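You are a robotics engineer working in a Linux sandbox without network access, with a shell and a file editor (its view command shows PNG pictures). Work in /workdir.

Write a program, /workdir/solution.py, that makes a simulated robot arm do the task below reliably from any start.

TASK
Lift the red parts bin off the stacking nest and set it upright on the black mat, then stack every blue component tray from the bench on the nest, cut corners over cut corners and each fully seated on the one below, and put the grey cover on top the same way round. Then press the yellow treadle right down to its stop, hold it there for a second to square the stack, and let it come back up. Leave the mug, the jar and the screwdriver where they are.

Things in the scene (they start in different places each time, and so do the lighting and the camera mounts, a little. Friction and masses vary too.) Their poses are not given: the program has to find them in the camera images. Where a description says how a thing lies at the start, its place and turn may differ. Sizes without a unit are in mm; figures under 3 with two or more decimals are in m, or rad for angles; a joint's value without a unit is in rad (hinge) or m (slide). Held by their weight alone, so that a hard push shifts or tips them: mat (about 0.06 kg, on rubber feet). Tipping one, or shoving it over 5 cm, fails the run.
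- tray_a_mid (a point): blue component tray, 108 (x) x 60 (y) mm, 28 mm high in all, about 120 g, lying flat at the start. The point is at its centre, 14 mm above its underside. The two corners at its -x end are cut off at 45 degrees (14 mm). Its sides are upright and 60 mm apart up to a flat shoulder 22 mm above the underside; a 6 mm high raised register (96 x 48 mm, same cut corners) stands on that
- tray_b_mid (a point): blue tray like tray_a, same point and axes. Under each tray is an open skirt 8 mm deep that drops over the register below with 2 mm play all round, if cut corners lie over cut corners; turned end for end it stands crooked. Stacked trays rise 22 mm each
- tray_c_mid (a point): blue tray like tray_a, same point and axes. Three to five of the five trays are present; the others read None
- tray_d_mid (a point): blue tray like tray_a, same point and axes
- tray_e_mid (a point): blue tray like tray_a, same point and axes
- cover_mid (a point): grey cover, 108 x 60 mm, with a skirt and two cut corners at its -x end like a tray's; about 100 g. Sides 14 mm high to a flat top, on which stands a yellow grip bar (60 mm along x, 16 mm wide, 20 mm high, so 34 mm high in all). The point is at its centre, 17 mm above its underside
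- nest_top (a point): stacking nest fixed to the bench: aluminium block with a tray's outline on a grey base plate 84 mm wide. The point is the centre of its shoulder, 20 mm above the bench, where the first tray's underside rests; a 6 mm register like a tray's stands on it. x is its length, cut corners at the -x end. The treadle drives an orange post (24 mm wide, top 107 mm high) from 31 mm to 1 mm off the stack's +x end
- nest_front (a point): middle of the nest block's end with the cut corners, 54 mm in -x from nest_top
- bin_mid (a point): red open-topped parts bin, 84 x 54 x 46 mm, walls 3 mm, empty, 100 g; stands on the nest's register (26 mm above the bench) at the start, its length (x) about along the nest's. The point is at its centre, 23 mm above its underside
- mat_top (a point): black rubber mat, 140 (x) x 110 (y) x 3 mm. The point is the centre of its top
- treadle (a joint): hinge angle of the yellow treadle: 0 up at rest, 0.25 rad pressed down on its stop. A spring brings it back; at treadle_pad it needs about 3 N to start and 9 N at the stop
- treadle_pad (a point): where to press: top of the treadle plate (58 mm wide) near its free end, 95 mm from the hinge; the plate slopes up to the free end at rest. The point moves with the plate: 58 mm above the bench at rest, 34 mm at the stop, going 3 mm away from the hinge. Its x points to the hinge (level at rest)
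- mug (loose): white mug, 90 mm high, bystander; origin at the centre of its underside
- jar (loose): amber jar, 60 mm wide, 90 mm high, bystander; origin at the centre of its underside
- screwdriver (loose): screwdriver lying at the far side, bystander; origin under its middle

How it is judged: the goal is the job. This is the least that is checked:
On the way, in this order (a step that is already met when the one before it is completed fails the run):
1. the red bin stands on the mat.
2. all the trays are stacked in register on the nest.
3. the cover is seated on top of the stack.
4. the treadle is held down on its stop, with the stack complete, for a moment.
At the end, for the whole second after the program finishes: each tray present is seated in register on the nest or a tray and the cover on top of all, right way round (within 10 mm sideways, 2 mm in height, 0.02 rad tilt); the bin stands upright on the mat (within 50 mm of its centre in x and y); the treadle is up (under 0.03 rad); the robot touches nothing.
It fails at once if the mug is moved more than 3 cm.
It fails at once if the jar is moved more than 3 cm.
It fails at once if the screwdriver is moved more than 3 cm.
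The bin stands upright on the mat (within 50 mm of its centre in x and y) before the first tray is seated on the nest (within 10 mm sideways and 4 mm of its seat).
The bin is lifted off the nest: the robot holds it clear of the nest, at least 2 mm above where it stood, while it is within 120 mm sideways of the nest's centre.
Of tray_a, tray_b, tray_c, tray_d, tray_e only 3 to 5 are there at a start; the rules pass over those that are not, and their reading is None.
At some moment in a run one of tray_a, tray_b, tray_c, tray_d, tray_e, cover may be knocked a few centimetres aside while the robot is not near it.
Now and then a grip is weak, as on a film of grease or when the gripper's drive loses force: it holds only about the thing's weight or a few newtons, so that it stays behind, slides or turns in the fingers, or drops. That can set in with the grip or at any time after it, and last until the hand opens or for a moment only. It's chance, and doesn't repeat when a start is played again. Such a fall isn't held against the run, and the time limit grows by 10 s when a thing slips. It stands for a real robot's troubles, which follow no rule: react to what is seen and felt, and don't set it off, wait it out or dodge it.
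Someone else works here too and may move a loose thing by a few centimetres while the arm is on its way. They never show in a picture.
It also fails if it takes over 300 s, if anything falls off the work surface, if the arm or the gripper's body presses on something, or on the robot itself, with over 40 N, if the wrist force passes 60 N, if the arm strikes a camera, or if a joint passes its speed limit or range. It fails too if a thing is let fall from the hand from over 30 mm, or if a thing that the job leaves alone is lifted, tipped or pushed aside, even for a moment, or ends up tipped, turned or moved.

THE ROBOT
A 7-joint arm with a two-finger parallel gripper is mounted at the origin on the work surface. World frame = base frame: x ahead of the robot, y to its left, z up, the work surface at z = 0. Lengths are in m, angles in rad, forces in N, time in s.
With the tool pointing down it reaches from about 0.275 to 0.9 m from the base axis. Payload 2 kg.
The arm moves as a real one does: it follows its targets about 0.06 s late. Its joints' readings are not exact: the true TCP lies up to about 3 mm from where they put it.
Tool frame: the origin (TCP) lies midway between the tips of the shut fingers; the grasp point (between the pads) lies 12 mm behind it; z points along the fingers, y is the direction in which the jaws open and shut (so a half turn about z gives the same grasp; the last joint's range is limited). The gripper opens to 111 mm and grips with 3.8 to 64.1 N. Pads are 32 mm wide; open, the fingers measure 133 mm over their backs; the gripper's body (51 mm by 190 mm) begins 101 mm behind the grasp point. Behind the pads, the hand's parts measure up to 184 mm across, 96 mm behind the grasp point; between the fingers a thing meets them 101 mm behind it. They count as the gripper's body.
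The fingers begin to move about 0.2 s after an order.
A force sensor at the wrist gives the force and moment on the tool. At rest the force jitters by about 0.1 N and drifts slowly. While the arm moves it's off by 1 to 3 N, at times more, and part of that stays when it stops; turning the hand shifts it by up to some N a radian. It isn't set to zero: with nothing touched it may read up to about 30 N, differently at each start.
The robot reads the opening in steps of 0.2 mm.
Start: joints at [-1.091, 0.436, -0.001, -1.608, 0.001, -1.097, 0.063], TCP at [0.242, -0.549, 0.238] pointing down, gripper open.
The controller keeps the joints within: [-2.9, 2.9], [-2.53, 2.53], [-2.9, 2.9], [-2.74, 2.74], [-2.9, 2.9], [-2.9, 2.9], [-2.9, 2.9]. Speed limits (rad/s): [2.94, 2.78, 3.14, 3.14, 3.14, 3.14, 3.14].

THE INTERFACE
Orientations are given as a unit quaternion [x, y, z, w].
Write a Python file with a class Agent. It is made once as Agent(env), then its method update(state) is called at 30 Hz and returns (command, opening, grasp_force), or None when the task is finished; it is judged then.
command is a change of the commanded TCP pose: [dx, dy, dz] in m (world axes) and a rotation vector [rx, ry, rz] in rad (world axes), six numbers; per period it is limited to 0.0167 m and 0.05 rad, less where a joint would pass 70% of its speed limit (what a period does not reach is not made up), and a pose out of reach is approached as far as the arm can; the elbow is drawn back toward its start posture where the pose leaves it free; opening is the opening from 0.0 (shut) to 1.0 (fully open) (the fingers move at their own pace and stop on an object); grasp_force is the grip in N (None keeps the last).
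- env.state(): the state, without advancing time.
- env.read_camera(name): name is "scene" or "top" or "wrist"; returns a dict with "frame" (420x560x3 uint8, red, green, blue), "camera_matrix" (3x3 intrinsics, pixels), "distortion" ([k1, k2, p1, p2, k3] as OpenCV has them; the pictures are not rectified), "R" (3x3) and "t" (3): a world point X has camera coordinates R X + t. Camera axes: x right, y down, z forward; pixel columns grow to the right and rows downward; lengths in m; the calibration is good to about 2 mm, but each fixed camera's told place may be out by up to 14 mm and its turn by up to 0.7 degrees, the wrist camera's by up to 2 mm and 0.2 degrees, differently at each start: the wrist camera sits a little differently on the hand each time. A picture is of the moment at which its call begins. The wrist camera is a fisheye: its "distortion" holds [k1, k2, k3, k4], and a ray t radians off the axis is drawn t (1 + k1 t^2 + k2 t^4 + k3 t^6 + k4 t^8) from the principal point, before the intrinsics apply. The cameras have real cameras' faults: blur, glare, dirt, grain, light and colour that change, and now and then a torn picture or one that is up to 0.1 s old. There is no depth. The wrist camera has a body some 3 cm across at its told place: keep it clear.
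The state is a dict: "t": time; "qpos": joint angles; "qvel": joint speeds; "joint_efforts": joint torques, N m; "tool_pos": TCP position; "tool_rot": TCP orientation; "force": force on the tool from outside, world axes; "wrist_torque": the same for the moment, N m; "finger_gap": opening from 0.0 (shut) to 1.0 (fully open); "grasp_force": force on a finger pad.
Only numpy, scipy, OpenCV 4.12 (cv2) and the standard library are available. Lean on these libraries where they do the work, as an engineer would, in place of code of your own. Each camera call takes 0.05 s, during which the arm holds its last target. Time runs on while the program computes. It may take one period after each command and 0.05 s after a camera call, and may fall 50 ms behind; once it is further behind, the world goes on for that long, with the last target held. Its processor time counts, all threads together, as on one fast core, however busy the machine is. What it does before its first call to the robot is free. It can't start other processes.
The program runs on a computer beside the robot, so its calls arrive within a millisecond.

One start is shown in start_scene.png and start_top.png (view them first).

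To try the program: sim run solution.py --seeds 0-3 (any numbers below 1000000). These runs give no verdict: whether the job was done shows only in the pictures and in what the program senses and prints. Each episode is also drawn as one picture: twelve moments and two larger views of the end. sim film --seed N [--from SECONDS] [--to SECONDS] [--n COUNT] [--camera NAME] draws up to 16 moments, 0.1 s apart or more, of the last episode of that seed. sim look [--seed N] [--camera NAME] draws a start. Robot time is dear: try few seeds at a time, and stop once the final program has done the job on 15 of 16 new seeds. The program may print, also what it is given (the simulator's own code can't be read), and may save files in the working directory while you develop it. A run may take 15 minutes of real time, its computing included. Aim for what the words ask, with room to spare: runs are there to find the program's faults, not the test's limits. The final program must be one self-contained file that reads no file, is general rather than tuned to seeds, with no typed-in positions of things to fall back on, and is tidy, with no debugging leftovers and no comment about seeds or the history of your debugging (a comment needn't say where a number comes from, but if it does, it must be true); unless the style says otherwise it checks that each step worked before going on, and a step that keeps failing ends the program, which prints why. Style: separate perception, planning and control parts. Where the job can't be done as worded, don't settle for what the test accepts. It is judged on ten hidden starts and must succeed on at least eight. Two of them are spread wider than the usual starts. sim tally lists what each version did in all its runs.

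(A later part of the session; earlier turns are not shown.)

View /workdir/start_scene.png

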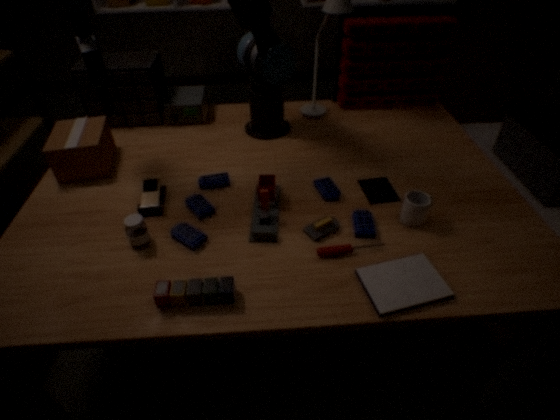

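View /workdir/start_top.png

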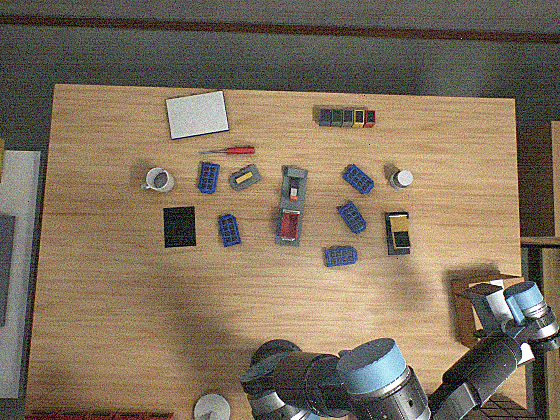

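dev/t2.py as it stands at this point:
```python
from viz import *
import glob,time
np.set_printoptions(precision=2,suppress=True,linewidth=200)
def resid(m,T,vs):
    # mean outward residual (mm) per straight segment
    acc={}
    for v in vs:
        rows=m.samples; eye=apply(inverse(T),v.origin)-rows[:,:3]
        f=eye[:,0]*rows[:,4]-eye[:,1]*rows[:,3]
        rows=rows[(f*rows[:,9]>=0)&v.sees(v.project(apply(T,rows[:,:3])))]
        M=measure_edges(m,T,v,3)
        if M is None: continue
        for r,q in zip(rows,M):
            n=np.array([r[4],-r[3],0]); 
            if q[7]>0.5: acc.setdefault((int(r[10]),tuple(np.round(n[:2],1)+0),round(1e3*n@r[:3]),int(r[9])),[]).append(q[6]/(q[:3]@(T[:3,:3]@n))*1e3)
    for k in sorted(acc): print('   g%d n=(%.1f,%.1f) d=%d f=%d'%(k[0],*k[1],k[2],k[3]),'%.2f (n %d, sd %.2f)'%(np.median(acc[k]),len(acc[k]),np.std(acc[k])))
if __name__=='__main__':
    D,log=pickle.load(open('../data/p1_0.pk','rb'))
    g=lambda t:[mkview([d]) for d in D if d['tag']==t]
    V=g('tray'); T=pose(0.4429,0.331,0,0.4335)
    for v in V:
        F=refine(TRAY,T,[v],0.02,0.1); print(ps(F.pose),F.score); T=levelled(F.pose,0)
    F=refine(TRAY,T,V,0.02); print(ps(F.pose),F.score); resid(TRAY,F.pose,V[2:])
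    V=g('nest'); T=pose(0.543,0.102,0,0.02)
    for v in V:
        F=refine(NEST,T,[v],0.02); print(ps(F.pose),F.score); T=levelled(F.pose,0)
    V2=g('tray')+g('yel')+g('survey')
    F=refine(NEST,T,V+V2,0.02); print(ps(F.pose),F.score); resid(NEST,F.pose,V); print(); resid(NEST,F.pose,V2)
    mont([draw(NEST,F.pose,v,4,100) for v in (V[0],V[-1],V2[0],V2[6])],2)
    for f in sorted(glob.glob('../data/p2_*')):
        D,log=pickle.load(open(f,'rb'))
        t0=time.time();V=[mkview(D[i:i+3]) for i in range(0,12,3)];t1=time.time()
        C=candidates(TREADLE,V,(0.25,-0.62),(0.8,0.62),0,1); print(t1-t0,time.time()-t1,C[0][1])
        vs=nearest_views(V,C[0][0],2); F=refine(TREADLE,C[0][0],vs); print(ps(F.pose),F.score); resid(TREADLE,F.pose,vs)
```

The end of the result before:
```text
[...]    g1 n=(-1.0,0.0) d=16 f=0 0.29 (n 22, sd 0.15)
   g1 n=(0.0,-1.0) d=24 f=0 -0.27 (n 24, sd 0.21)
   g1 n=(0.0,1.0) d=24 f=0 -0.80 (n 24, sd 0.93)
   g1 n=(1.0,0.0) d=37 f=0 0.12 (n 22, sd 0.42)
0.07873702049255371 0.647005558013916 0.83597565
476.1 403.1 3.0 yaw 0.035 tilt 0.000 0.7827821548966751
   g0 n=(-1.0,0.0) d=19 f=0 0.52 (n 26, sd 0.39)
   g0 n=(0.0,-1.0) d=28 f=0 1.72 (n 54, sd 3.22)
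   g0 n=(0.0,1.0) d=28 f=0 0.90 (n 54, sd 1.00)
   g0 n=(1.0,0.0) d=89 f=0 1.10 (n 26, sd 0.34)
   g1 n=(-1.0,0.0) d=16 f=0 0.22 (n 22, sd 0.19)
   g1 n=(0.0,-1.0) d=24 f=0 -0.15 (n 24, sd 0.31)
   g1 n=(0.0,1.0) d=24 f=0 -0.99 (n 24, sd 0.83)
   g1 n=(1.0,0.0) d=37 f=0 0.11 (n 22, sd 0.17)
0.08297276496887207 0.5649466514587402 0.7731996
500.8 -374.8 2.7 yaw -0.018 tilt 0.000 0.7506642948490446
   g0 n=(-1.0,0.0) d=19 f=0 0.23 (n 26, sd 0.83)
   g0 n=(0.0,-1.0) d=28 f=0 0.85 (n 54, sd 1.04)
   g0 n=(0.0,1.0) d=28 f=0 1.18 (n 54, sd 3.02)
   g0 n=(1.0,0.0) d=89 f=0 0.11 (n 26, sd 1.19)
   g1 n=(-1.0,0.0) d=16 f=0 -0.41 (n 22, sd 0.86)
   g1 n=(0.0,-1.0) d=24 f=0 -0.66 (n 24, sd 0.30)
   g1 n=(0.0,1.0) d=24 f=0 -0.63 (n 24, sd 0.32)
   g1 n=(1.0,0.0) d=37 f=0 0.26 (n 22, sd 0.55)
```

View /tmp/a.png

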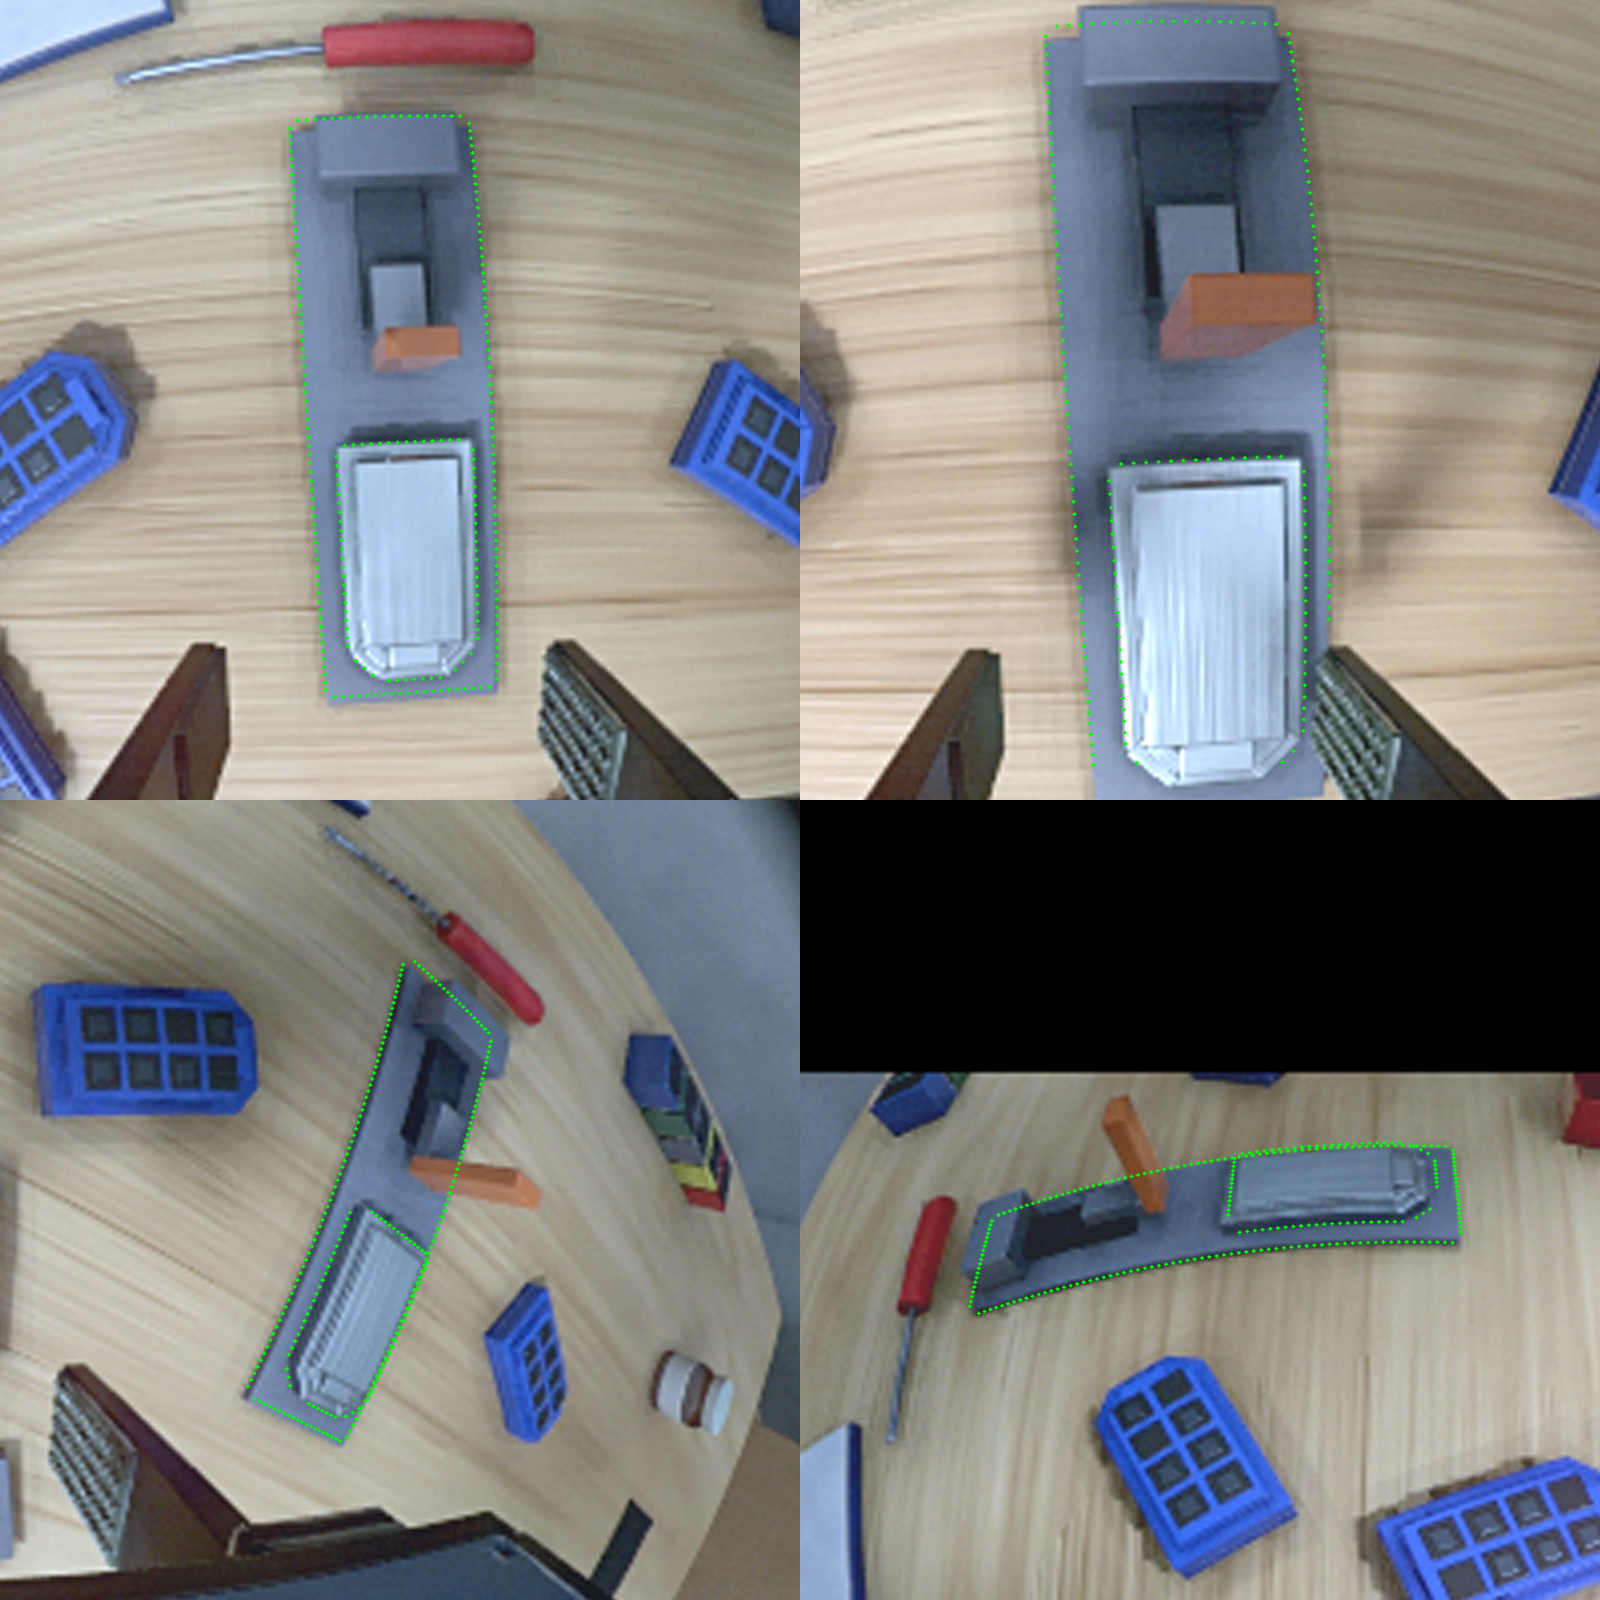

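```bash
cd /workdir/dev; cat > t3.py <<'E'
from t2 import *
D,log=pickle.load(open('../data/p1_0.pk','rb'))
g=lambda t:[mkview([d]) for d in D if d['tag']==t]
V=g('tray'); T=candidates(TRAY,V[:1],(0.4,0.3),(0.5,0.4),0,1)[0][0]
for v in V:
    F=refine(TRAY,T,[v],0.02,0.1); print(ps(F.pose),F.score)
F=refine(TRAY,T,V,0.02); print(ps(F.pose),F.score); resid(TRAY,F.pose,V[2:])
Tt=F.pose
V=g('nest'); V2=g('tray')+g('yel')+g('survey'); T=pose(0.548,0.0976,0.001,0.04)
outline=cut_box(54,30,14)
for h in (4,6,8,10,12):
    m=Model('n',box(-70,205,42),26,10,6).prism(box(-70,205,42),0,h,BLUER).lines([outline],20,-DARKER)
    F=refine(m,T,V+V2,0.02); print(h,ps(F.pose),F.score)
    F2=refine(m,T,V,0.02); print(h,ps(F2.pose),F2.score)
    if h==8: resid(m,F.pose,V); print(); resid(m,F.pose,V2); Tn=F.pose; mn=m
m=Model('n',box(-70,205,42),26,10,6).lines([outline],20,-DARKER)
for v in V: F=refine(m,T,[v],0.02); print('block only',ps(F.pose),F.score)
m=Model('n',box(-70,205,42),26,10,6).lines([box(85,95,12)],107,REDDER)
resid(m,Tn,V)
mn.lines([cut_box(48,24,11.6)],26,ANY).lines([box(85,95,12)],107,REDDER); mn.outline=outline*MM
v=V[-1]; cv2.imwrite('/tmp/b.png',(np.exp(v.image)*60*(0.5+0.5*v.clear[...,None])).clip(0,255).astype(np.uint8)[...,::-1])
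mont([draw(mn,Tn,V[-1],7,60),draw(mn,Tn,V[0],7,60),draw(TRAY,Tt,g('tray')[-1],7,60),draw(mn,Tn,V2[0],7,60)],2)
E
python3 t3.py
```

View /tmp/a.png

View /tmp/b.png

```text
454.9 323.5 -0.0 yaw 0.432 tilt 0.001 0.9632685481402665
454.9 323.5 -0.0 yaw 0.432 tilt 0.000 0.9630964713111658
454.7 323.6 0.1 yaw 0.433 tilt 0.004 0.9494410003228956
454.7 323.6 0.2 yaw 0.433 tilt 0.003 0.9526035057290343
453.8 323.3 0.5 yaw 0.431 tilt 0.027 0.9440848371517583
453.9 323.3 0.6 yaw 0.431 tilt 0.026 0.9413523417348911
454.7 323.6 0.5 yaw 0.433 tilt 0.000 0.9322664199601935
   g0 n=(-1.0,0.0) d=54 f=-1 -0.35 (n 14, sd 0.06)
   g0 n=(-0.7,-0.7) d=49 f=-1 -0.50 (n 6, sd 0.14)
   g0 n=(-0.7,0.7) d=49 f=-1 -0.12 (n 6, sd 0.02)
   g0 n=(0.0,-1.0) d=30 f=-1 0.24 (n 75, sd 0.18)
   g0 n=(0.0,1.0) d=30 f=1 0.13 (n 88, sd 0.17)
   g0 n=(1.0,0.0) d=54 f=1 -0.48 (n 56, sd 0.47)
   g1 n=(-1.0,0.0) d=-24 f=0 -0.11 (n 24, sd 0.25)
   g1 n=(-1.0,0.0) d=-3 f=0 -0.22 (n 24, sd 0.16)
   g1 n=(-1.0,0.0) d=18 f=0 -0.18 (n 24, sd 0.34)
   g1 n=(-1.0,0.0) d=38 f=0 0.10 (n 20, sd 0.19)
   g1 n=(0.0,-1.0) d=-2 f=0 -0.36 (n 48, sd 0.12)
   g1 n=(0.0,-1.0) d=19 f=0 -0.34 (n 48, sd 0.18)
   g1 n=(0.0,1.0) d=-2 f=0 -0.33 (n 48, sd 0.12)
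   g1 n=(0.0,1.0) d=19 f=0 -0.07 (n 48, sd 0.15)
   g1 n=(1.0,0.0) d=-22 f=0 -0.50 (n 24, sd 0.08)
   g1 n=(1.0,0.0) d=-1 f=0 -0.29 (n 24, sd 0.16)
   g1 n=(1.0,0.0) d=20 f=0 -0.02 (n 24, sd 0.18)
   g1 n=(1.0,0.0) d=40 f=0 -0.13 (n 24, sd 0.23)
4 549.6 97.7 3.8 yaw 0.039 tilt 0.002 0.5205858893270163
4 549.8 97.7 6.2 yaw 0.042 tilt 0.000 0.767975599706975
6 549.7 97.7 3.1 yaw 0.040 tilt 0.002 0.5599232690164893
6 549.8 97.7 4.1 yaw 0.041 tilt 0.000 0.8204079037891057
8 549.7 97.7 2.0 yaw 0.041 tilt 0.002 0.58177056868352
8 549.7 97.7 2.1 yaw 0.041 tilt 0.001 0.8793605235392173
   g0 n=(-1.0,0.0) d=70 f=-1 0.06 (n 80, sd 0.17)
   g0 n=(0.0,-1.0) d=42 f=-1 0.08 (n 370, sd 0.22)
   g0 n=(0.0,1.0) d=42 f=-1 0.06 (n 394, sd 0.18)
   g0 n=(1.0,0.0) d=205 f=-1 0.33 (n 26, sd 0.23)
   g1 n=(-1.0,0.0) d=54 f=0 -0.77 (n 28, sd 0.29)
   g1 n=(-0.7,-0.7) d=49 f=0 -0.59 (n 16, sd 0.07)
   g1 n=(-0.7,0.7) d=49 f=0 0.50 (n 14, sd 0.12)
   g1 n=(0.0,-1.0) d=30 f=0 -0.59 (n 132, sd 0.25)
   g1 n=(0.0,1.0) d=30 f=0 -0.21 (n 132, sd 0.22)
   g1 n=(1.0,0.0) d=54 f=0 -0.13 (n 84, sd 0.20)

   g0 n=(-1.0,0.0) d=70 f=-1 -4.07 (n 140, sd 1.83)
   g0 n=(-1.0,0.0) d=70 f=1 2.40 (n 40, sd 0.17)
   g0 n=(0.0,-1.0) d=42 f=-1 -0.91 (n 576, sd 2.79)
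   g0 n=(0.0,-1.0) d=42 f=1 -0.74 (n 134, sd 0.79)
   g0 n=(0.0,1.0) d=42 f=-1 -2.71 (n 123, sd 5.71)
   g0 n=(0.0,1.0) d=42 f=1 -1.32 (n 668, sd 1.02)
   g0 n=(1.0,0.0) d=205 f=-1 2.96 (n 110, sd 4.95)
   g1 n=(-1.0,0.0) d=54 f=0 -1.77 (n 61, sd 3.01)
   g1 n=(-0.7,-0.7) d=49 f=0 -4.50 (n 24, sd 5.03)
   g1 n=(-0.7,0.7) d=49 f=0 0.94 (n 29, sd 2.55)
   g1 n=(0.0,-1.0) d=30 f=0 -5.52 (n 142, sd 6.28)
   g1 n=(0.0,1.0) d=30 f=0 1.74 (n 264, sd 2.73)
   g1 n=(1.0,0.0) d=54 f=0 -2.68 (n 147, sd 2.90)
10 549.7 97.7 0.6 yaw 0.041 tilt 0.001 0.5851911256056705
10 549.6 97.7 0.3 yaw 0.042 tilt 0.000 0.9124713171513363
12 549.7 97.6 -0.7 yaw 0.042 tilt 0.002 0.5623100462853747
12 549.5 97.6 -1.3 yaw 0.042 tilt 0.000 0.9069287294755339
block only 549.5 97.6 -0.4 yaw 0.035 tilt 0.000 0.9634065150228499
block only 549.5 97.6 -0.5 yaw 0.035 tilt 0.000 0.9633906896680283
block only 549.4 97.6 -0.7 yaw 0.037 tilt 0.000 0.9662990987562887
block only 549.3 97.6 -0.8 yaw 0.035 tilt 0.000 0.9581336083159423
block only 549.3 97.6 -0.7 yaw 0.039 tilt 0.000 0.9605400299963146
block only 549.2 97.6 -0.8 yaw 0.039 tilt 0.000 0.9610858042471339
   g0 n=(-1.0,0.0) d=-85 f=0 0.24 (n 30, sd 0.40)
   g0 n=(0.0,-1.0) d=12 f=0 0.04 (n 6, sd 0.19)
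   g0 n=(0.0,1.0) d=12 f=0 0.40 (n 6, sd 1.28)
   g0 n=(1.0,0.0) d=95 f=0 -0.07 (n 30, sd 0.23)
```

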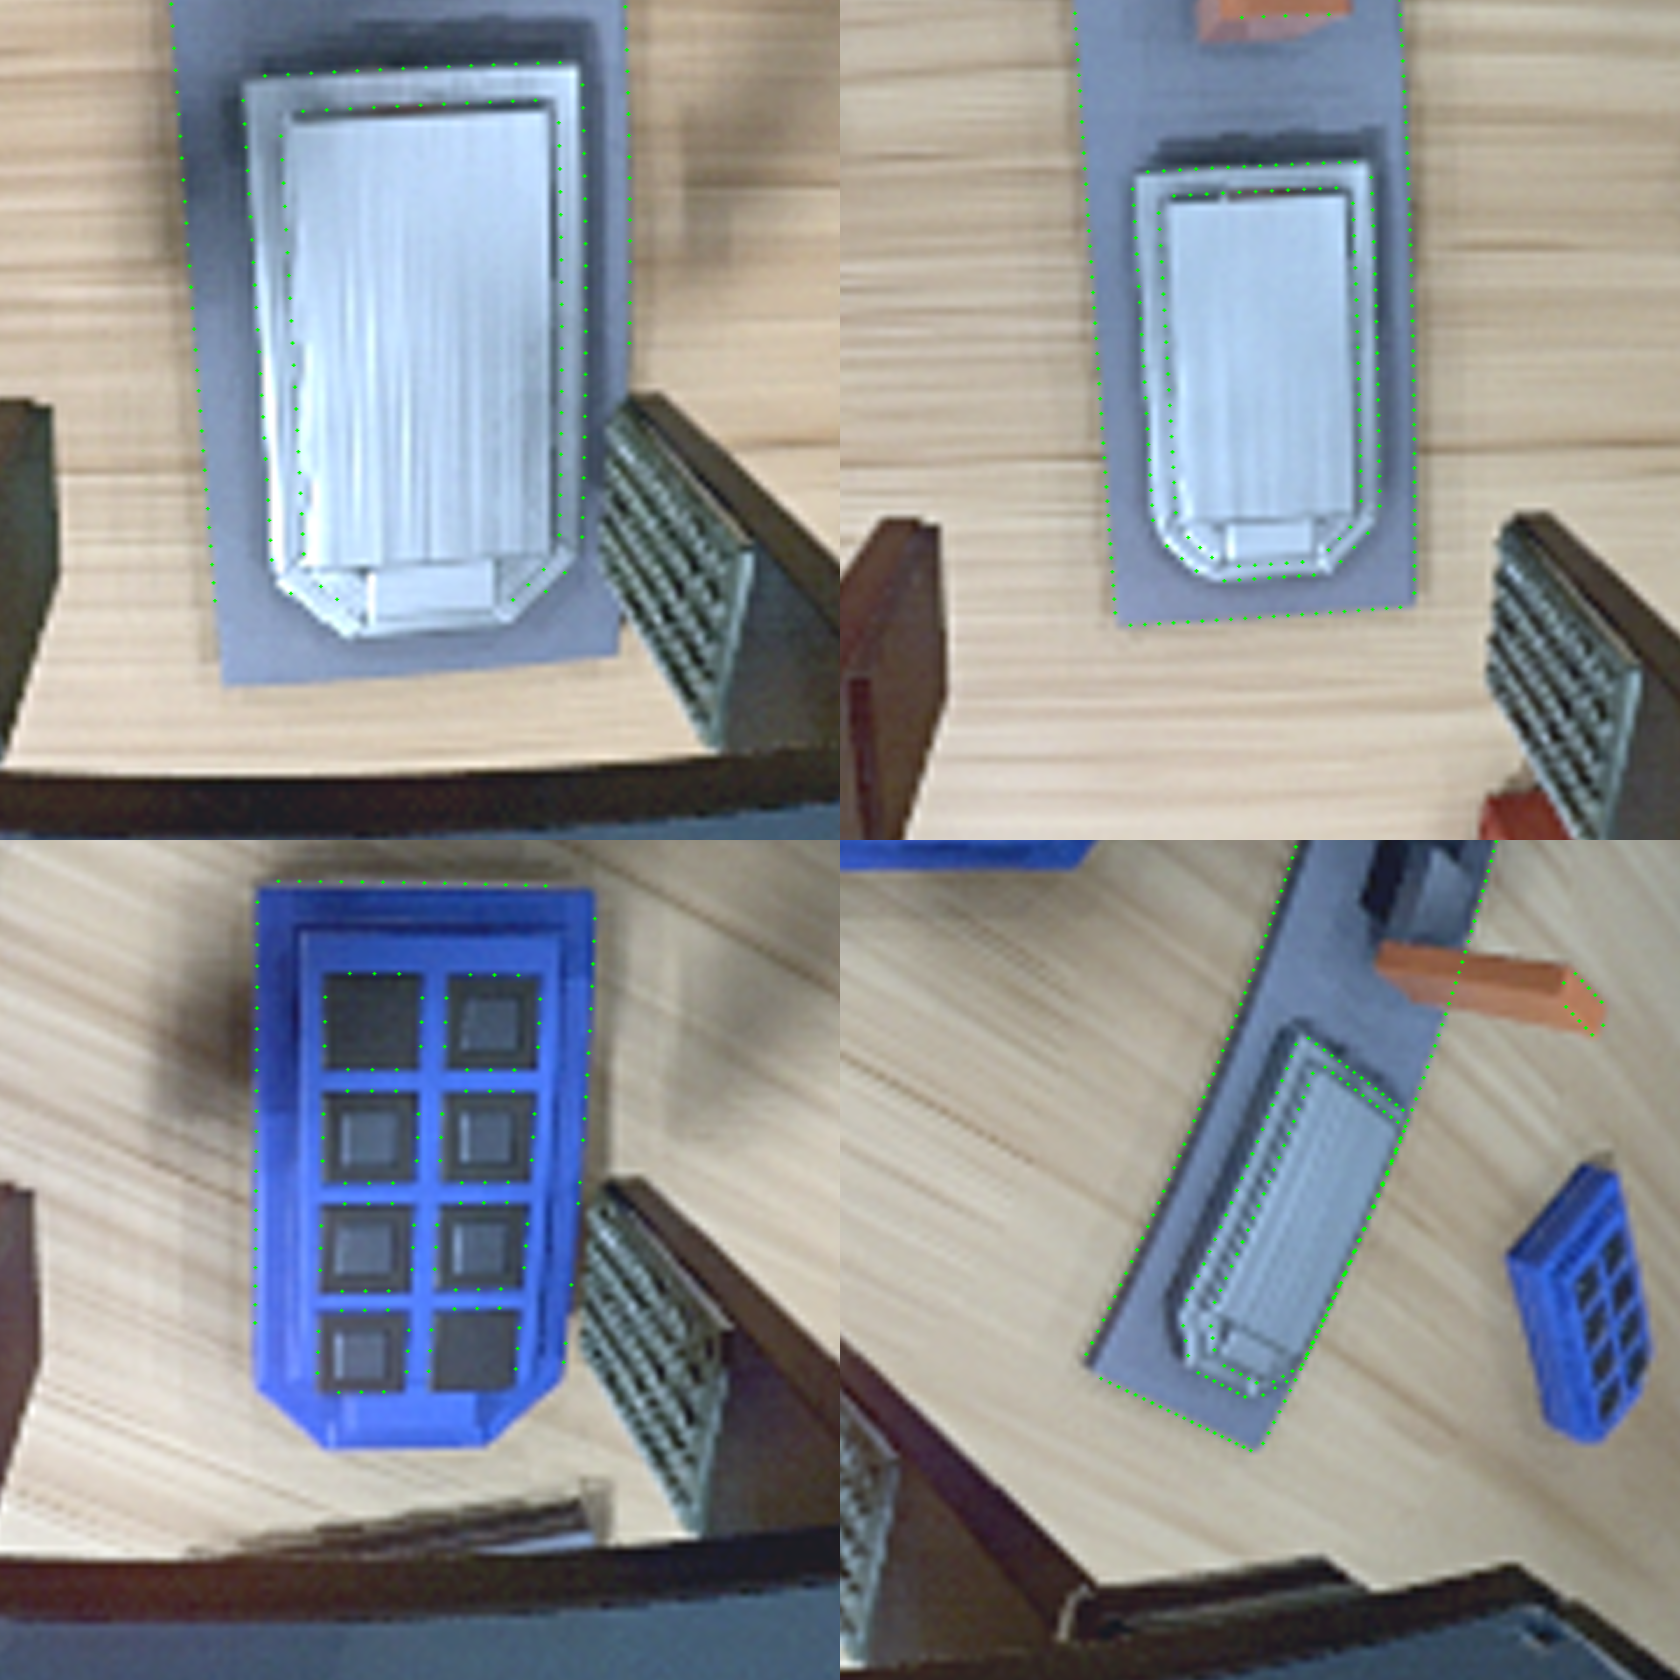

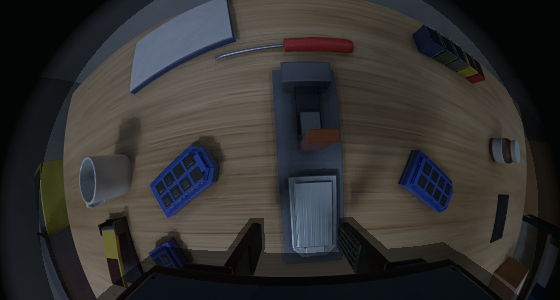

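```bash
cd /workdir/dev; cat > t4.py <<'E'
from t2 import *
o=[]
sets=[]
for f in sorted(glob.glob('../data/p2_*')):
    D,log=pickle.load(open(f,'rb')); sets.append([mkview(D[i:i+3]) for i in range(0,12,3)])
jar=Model('jar',disc(32),90,90,0.1).paint(disc(29),WHITE).lines([disc(29)],90,ANY)
mug=Model('mug',disc(45),90,90,0.1).paint(disc(41),WHITE).paint(disc(35),(150,150,145)).lines([disc(41)],90,ANY)
sd=Model('sd',box(-50,150,15),25,14,2*np.pi).paint(box(50,145,2.5),GREY).paint(box(-50,50,13),(175,45,45)).lines([box(-50,50,13)],14,REDDER)
for V in sets:
    for m in (jar,mug,sd):
        C=candidates(m,V,(0.25,-0.62),(0.92,0.62),0,6); R=[]
        for T,s in C:
            vs=nearest_views(V,T,2); F=refine(m,T,vs); R.append((F.score,s,F.pose,vs))
        print(m.name,['%.2f/%.2f (%.0f %.0f %.0f)'%(r[1],r[0],*(r[2][:3,3]*1e3)) for r in R])
        r=max(R,key=lambda r:r[0]+r[1]); o.append(draw(m,r[2],r[3][0],4,40,m.name))
        if m is sd: resid(m,r[2],r[3])
mont(o,6)
E
python3 t4.py
```

View /tmp/a.png

```text
jar ['0.76/0.54 (654 -399 0)', '0.58/0.38 (563 -161 -0)', '0.54/0.29 (592 343 -0)', '0.54/0.27 (505 173 -0)', '0.51/0.42 (622 308 -0)', '0.49/0.36 (379 -183 -0)']
mug ['0.62/0.62 (698 407 -1)', '0.52/0.36 (575 -168 1)', '0.52/0.25 (503 187 -0)', '0.51/0.24 (397 -191 -0)', '0.49/0.30 (604 333 -0)', '0.49/0.32 (665 -63 0)']
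sd ['0.89/0.77 (770 158 1)', '0.71/0.31 (538 -68 -0)', '0.57/0.48 (768 127 0)', '0.57/0.39 (899 -304 0)', '0.54/0.28 (535 -30 -1)', '0.53/0.46 (772 197 0)']
   g0 n=(-1.0,0.0) d=50 f=0 1.53 (n 10, sd 2.30)
   g0 n=(0.0,-1.0) d=13 f=0 1.17 (n 48, sd 0.72)
   g0 n=(0.0,1.0) d=13 f=0 1.20 (n 48, sd 1.02)
   g0 n=(1.0,0.0) d=50 f=0 0.79 (n 10, sd 0.82)
jar ['0.80/0.49 (666 -420 0)', '0.49/0.50 (605 -168 -1)', '0.47/0.41 (531 347 0)', '0.47/0.45 (481 -149 -0)', '0.47/0.33 (469 -107 -0)', '0.47/0.25 (440 177 -0)']
mug ['0.65/0.62 (692 420 -1)', '0.57/0.30 (689 96 1)', '0.51/0.17 (462 421 1)', '0.51/0.27 (615 -158 0)', '0.49/0.16 (435 181 -0)', '0.49/0.30 (654 -423 0)']
sd ['0.86/0.70 (797 132 1)', '0.69/0.19 (549 76 -0)', '0.58/0.30 (901 -310 1)', '0.58/0.41 (800 101 0)', '0.56/0.57 (796 155 0)', '0.54/0.29 (554 43 -0)']
   g0 n=(-1.0,0.0) d=50 f=0 1.31 (n 10, sd 1.15)
   g0 n=(0.0,-1.0) d=13 f=0 0.96 (n 48, sd 1.28)
   g0 n=(0.0,1.0) d=13 f=0 0.99 (n 48, sd 1.29)
   g0 n=(1.0,0.0) d=50 f=0 0.99 (n 10, sd 2.85)
jar ['0.82/0.55 (672 -358 1)', '0.50/0.40 (570 -322 -0)', '0.50/0.34 (443 140 -0)', '0.49/0.49 (535 -314 -0)', '0.47/0.44 (639 160 0)', '0.45/0.43 (648 202 1)']
mug ['0.65/0.58 (660 365 -1)', '0.56/0.37 (644 169 -1)', '0.52/0.32 (695 79 1)', '0.50/0.29 (660 -361 0)', '0.49/0.29 (627 -185 -0)', '0.49/0.29 (569 -326 -0)']
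sd ['0.86/0.79 (803 135 1)', '0.72/0.38 (574 50 4)', '0.60/0.31 (899 -310 0)', '0.55/0.34 (816 105 0)', '0.53/0.60 (794 156 0)', '0.52/0.22 (860 -298 -0)']
   g0 n=(-1.0,0.0) d=50 f=0 4.17 (n 10, sd 2.94)
   g0 n=(0.0,-1.0) d=13 f=0 0.60 (n 48, sd 1.22)
   g0 n=(0.0,1.0) d=13 f=0 0.37 (n 48, sd 0.79)
   g0 n=(1.0,0.0) d=50 f=0 0.98 (n 10, sd 1.84)
jar ['0.76/0.49 (678 -415 1)', '0.55/0.34 (538 110 0)', '0.51/0.41 (603 -134 -0)', '0.47/0.37 (496 115 -0)', '0.47/0.49 (580 -280 -1)', '0.46/0.38 (630 -165 0)']
mug ['0.53/0.50 (709 424 -2)', '0.50/0.36 (569 -270 -0)', '0.50/0.29 (467 212 -0)', '0.49/0.28 (528 105 -0)', '0.49/0.31 (616 -143 0)', '0.46/0.10 (389 -157 0)']
sd ['0.92/0.79 (762 134 2)', '0.69/0.43 (577 -32 3)', '0.61/0.37 (574 4 -0)', '0.60/0.51 (770 167 0)', '0.59/0.31 (897 -310 1)', '0.56/0.29 (540 -5 -0)']
   g0 n=(-1.0,0.0) d=50 f=0 2.79 (n 10, sd 3.06)
   g0 n=(0.0,-1.0) d=13 f=0 0.40 (n 48, sd 1.65)
   g0 n=(0.0,1.0) d=13 f=0 0.20 (n 48, sd 0.67)
   g0 n=(1.0,0.0) d=50 f=0 1.10 (n 10, sd 1.36)
```

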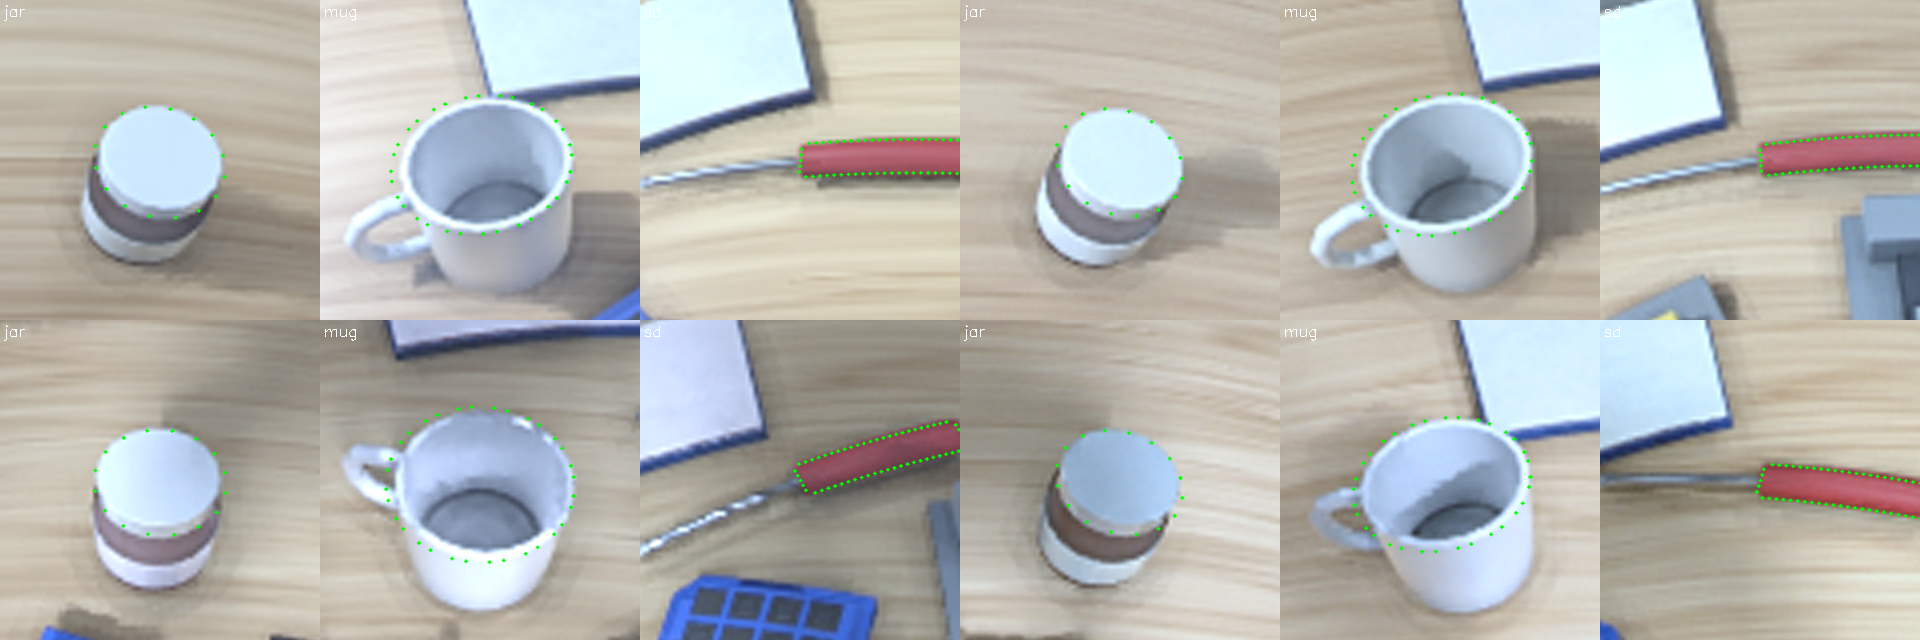

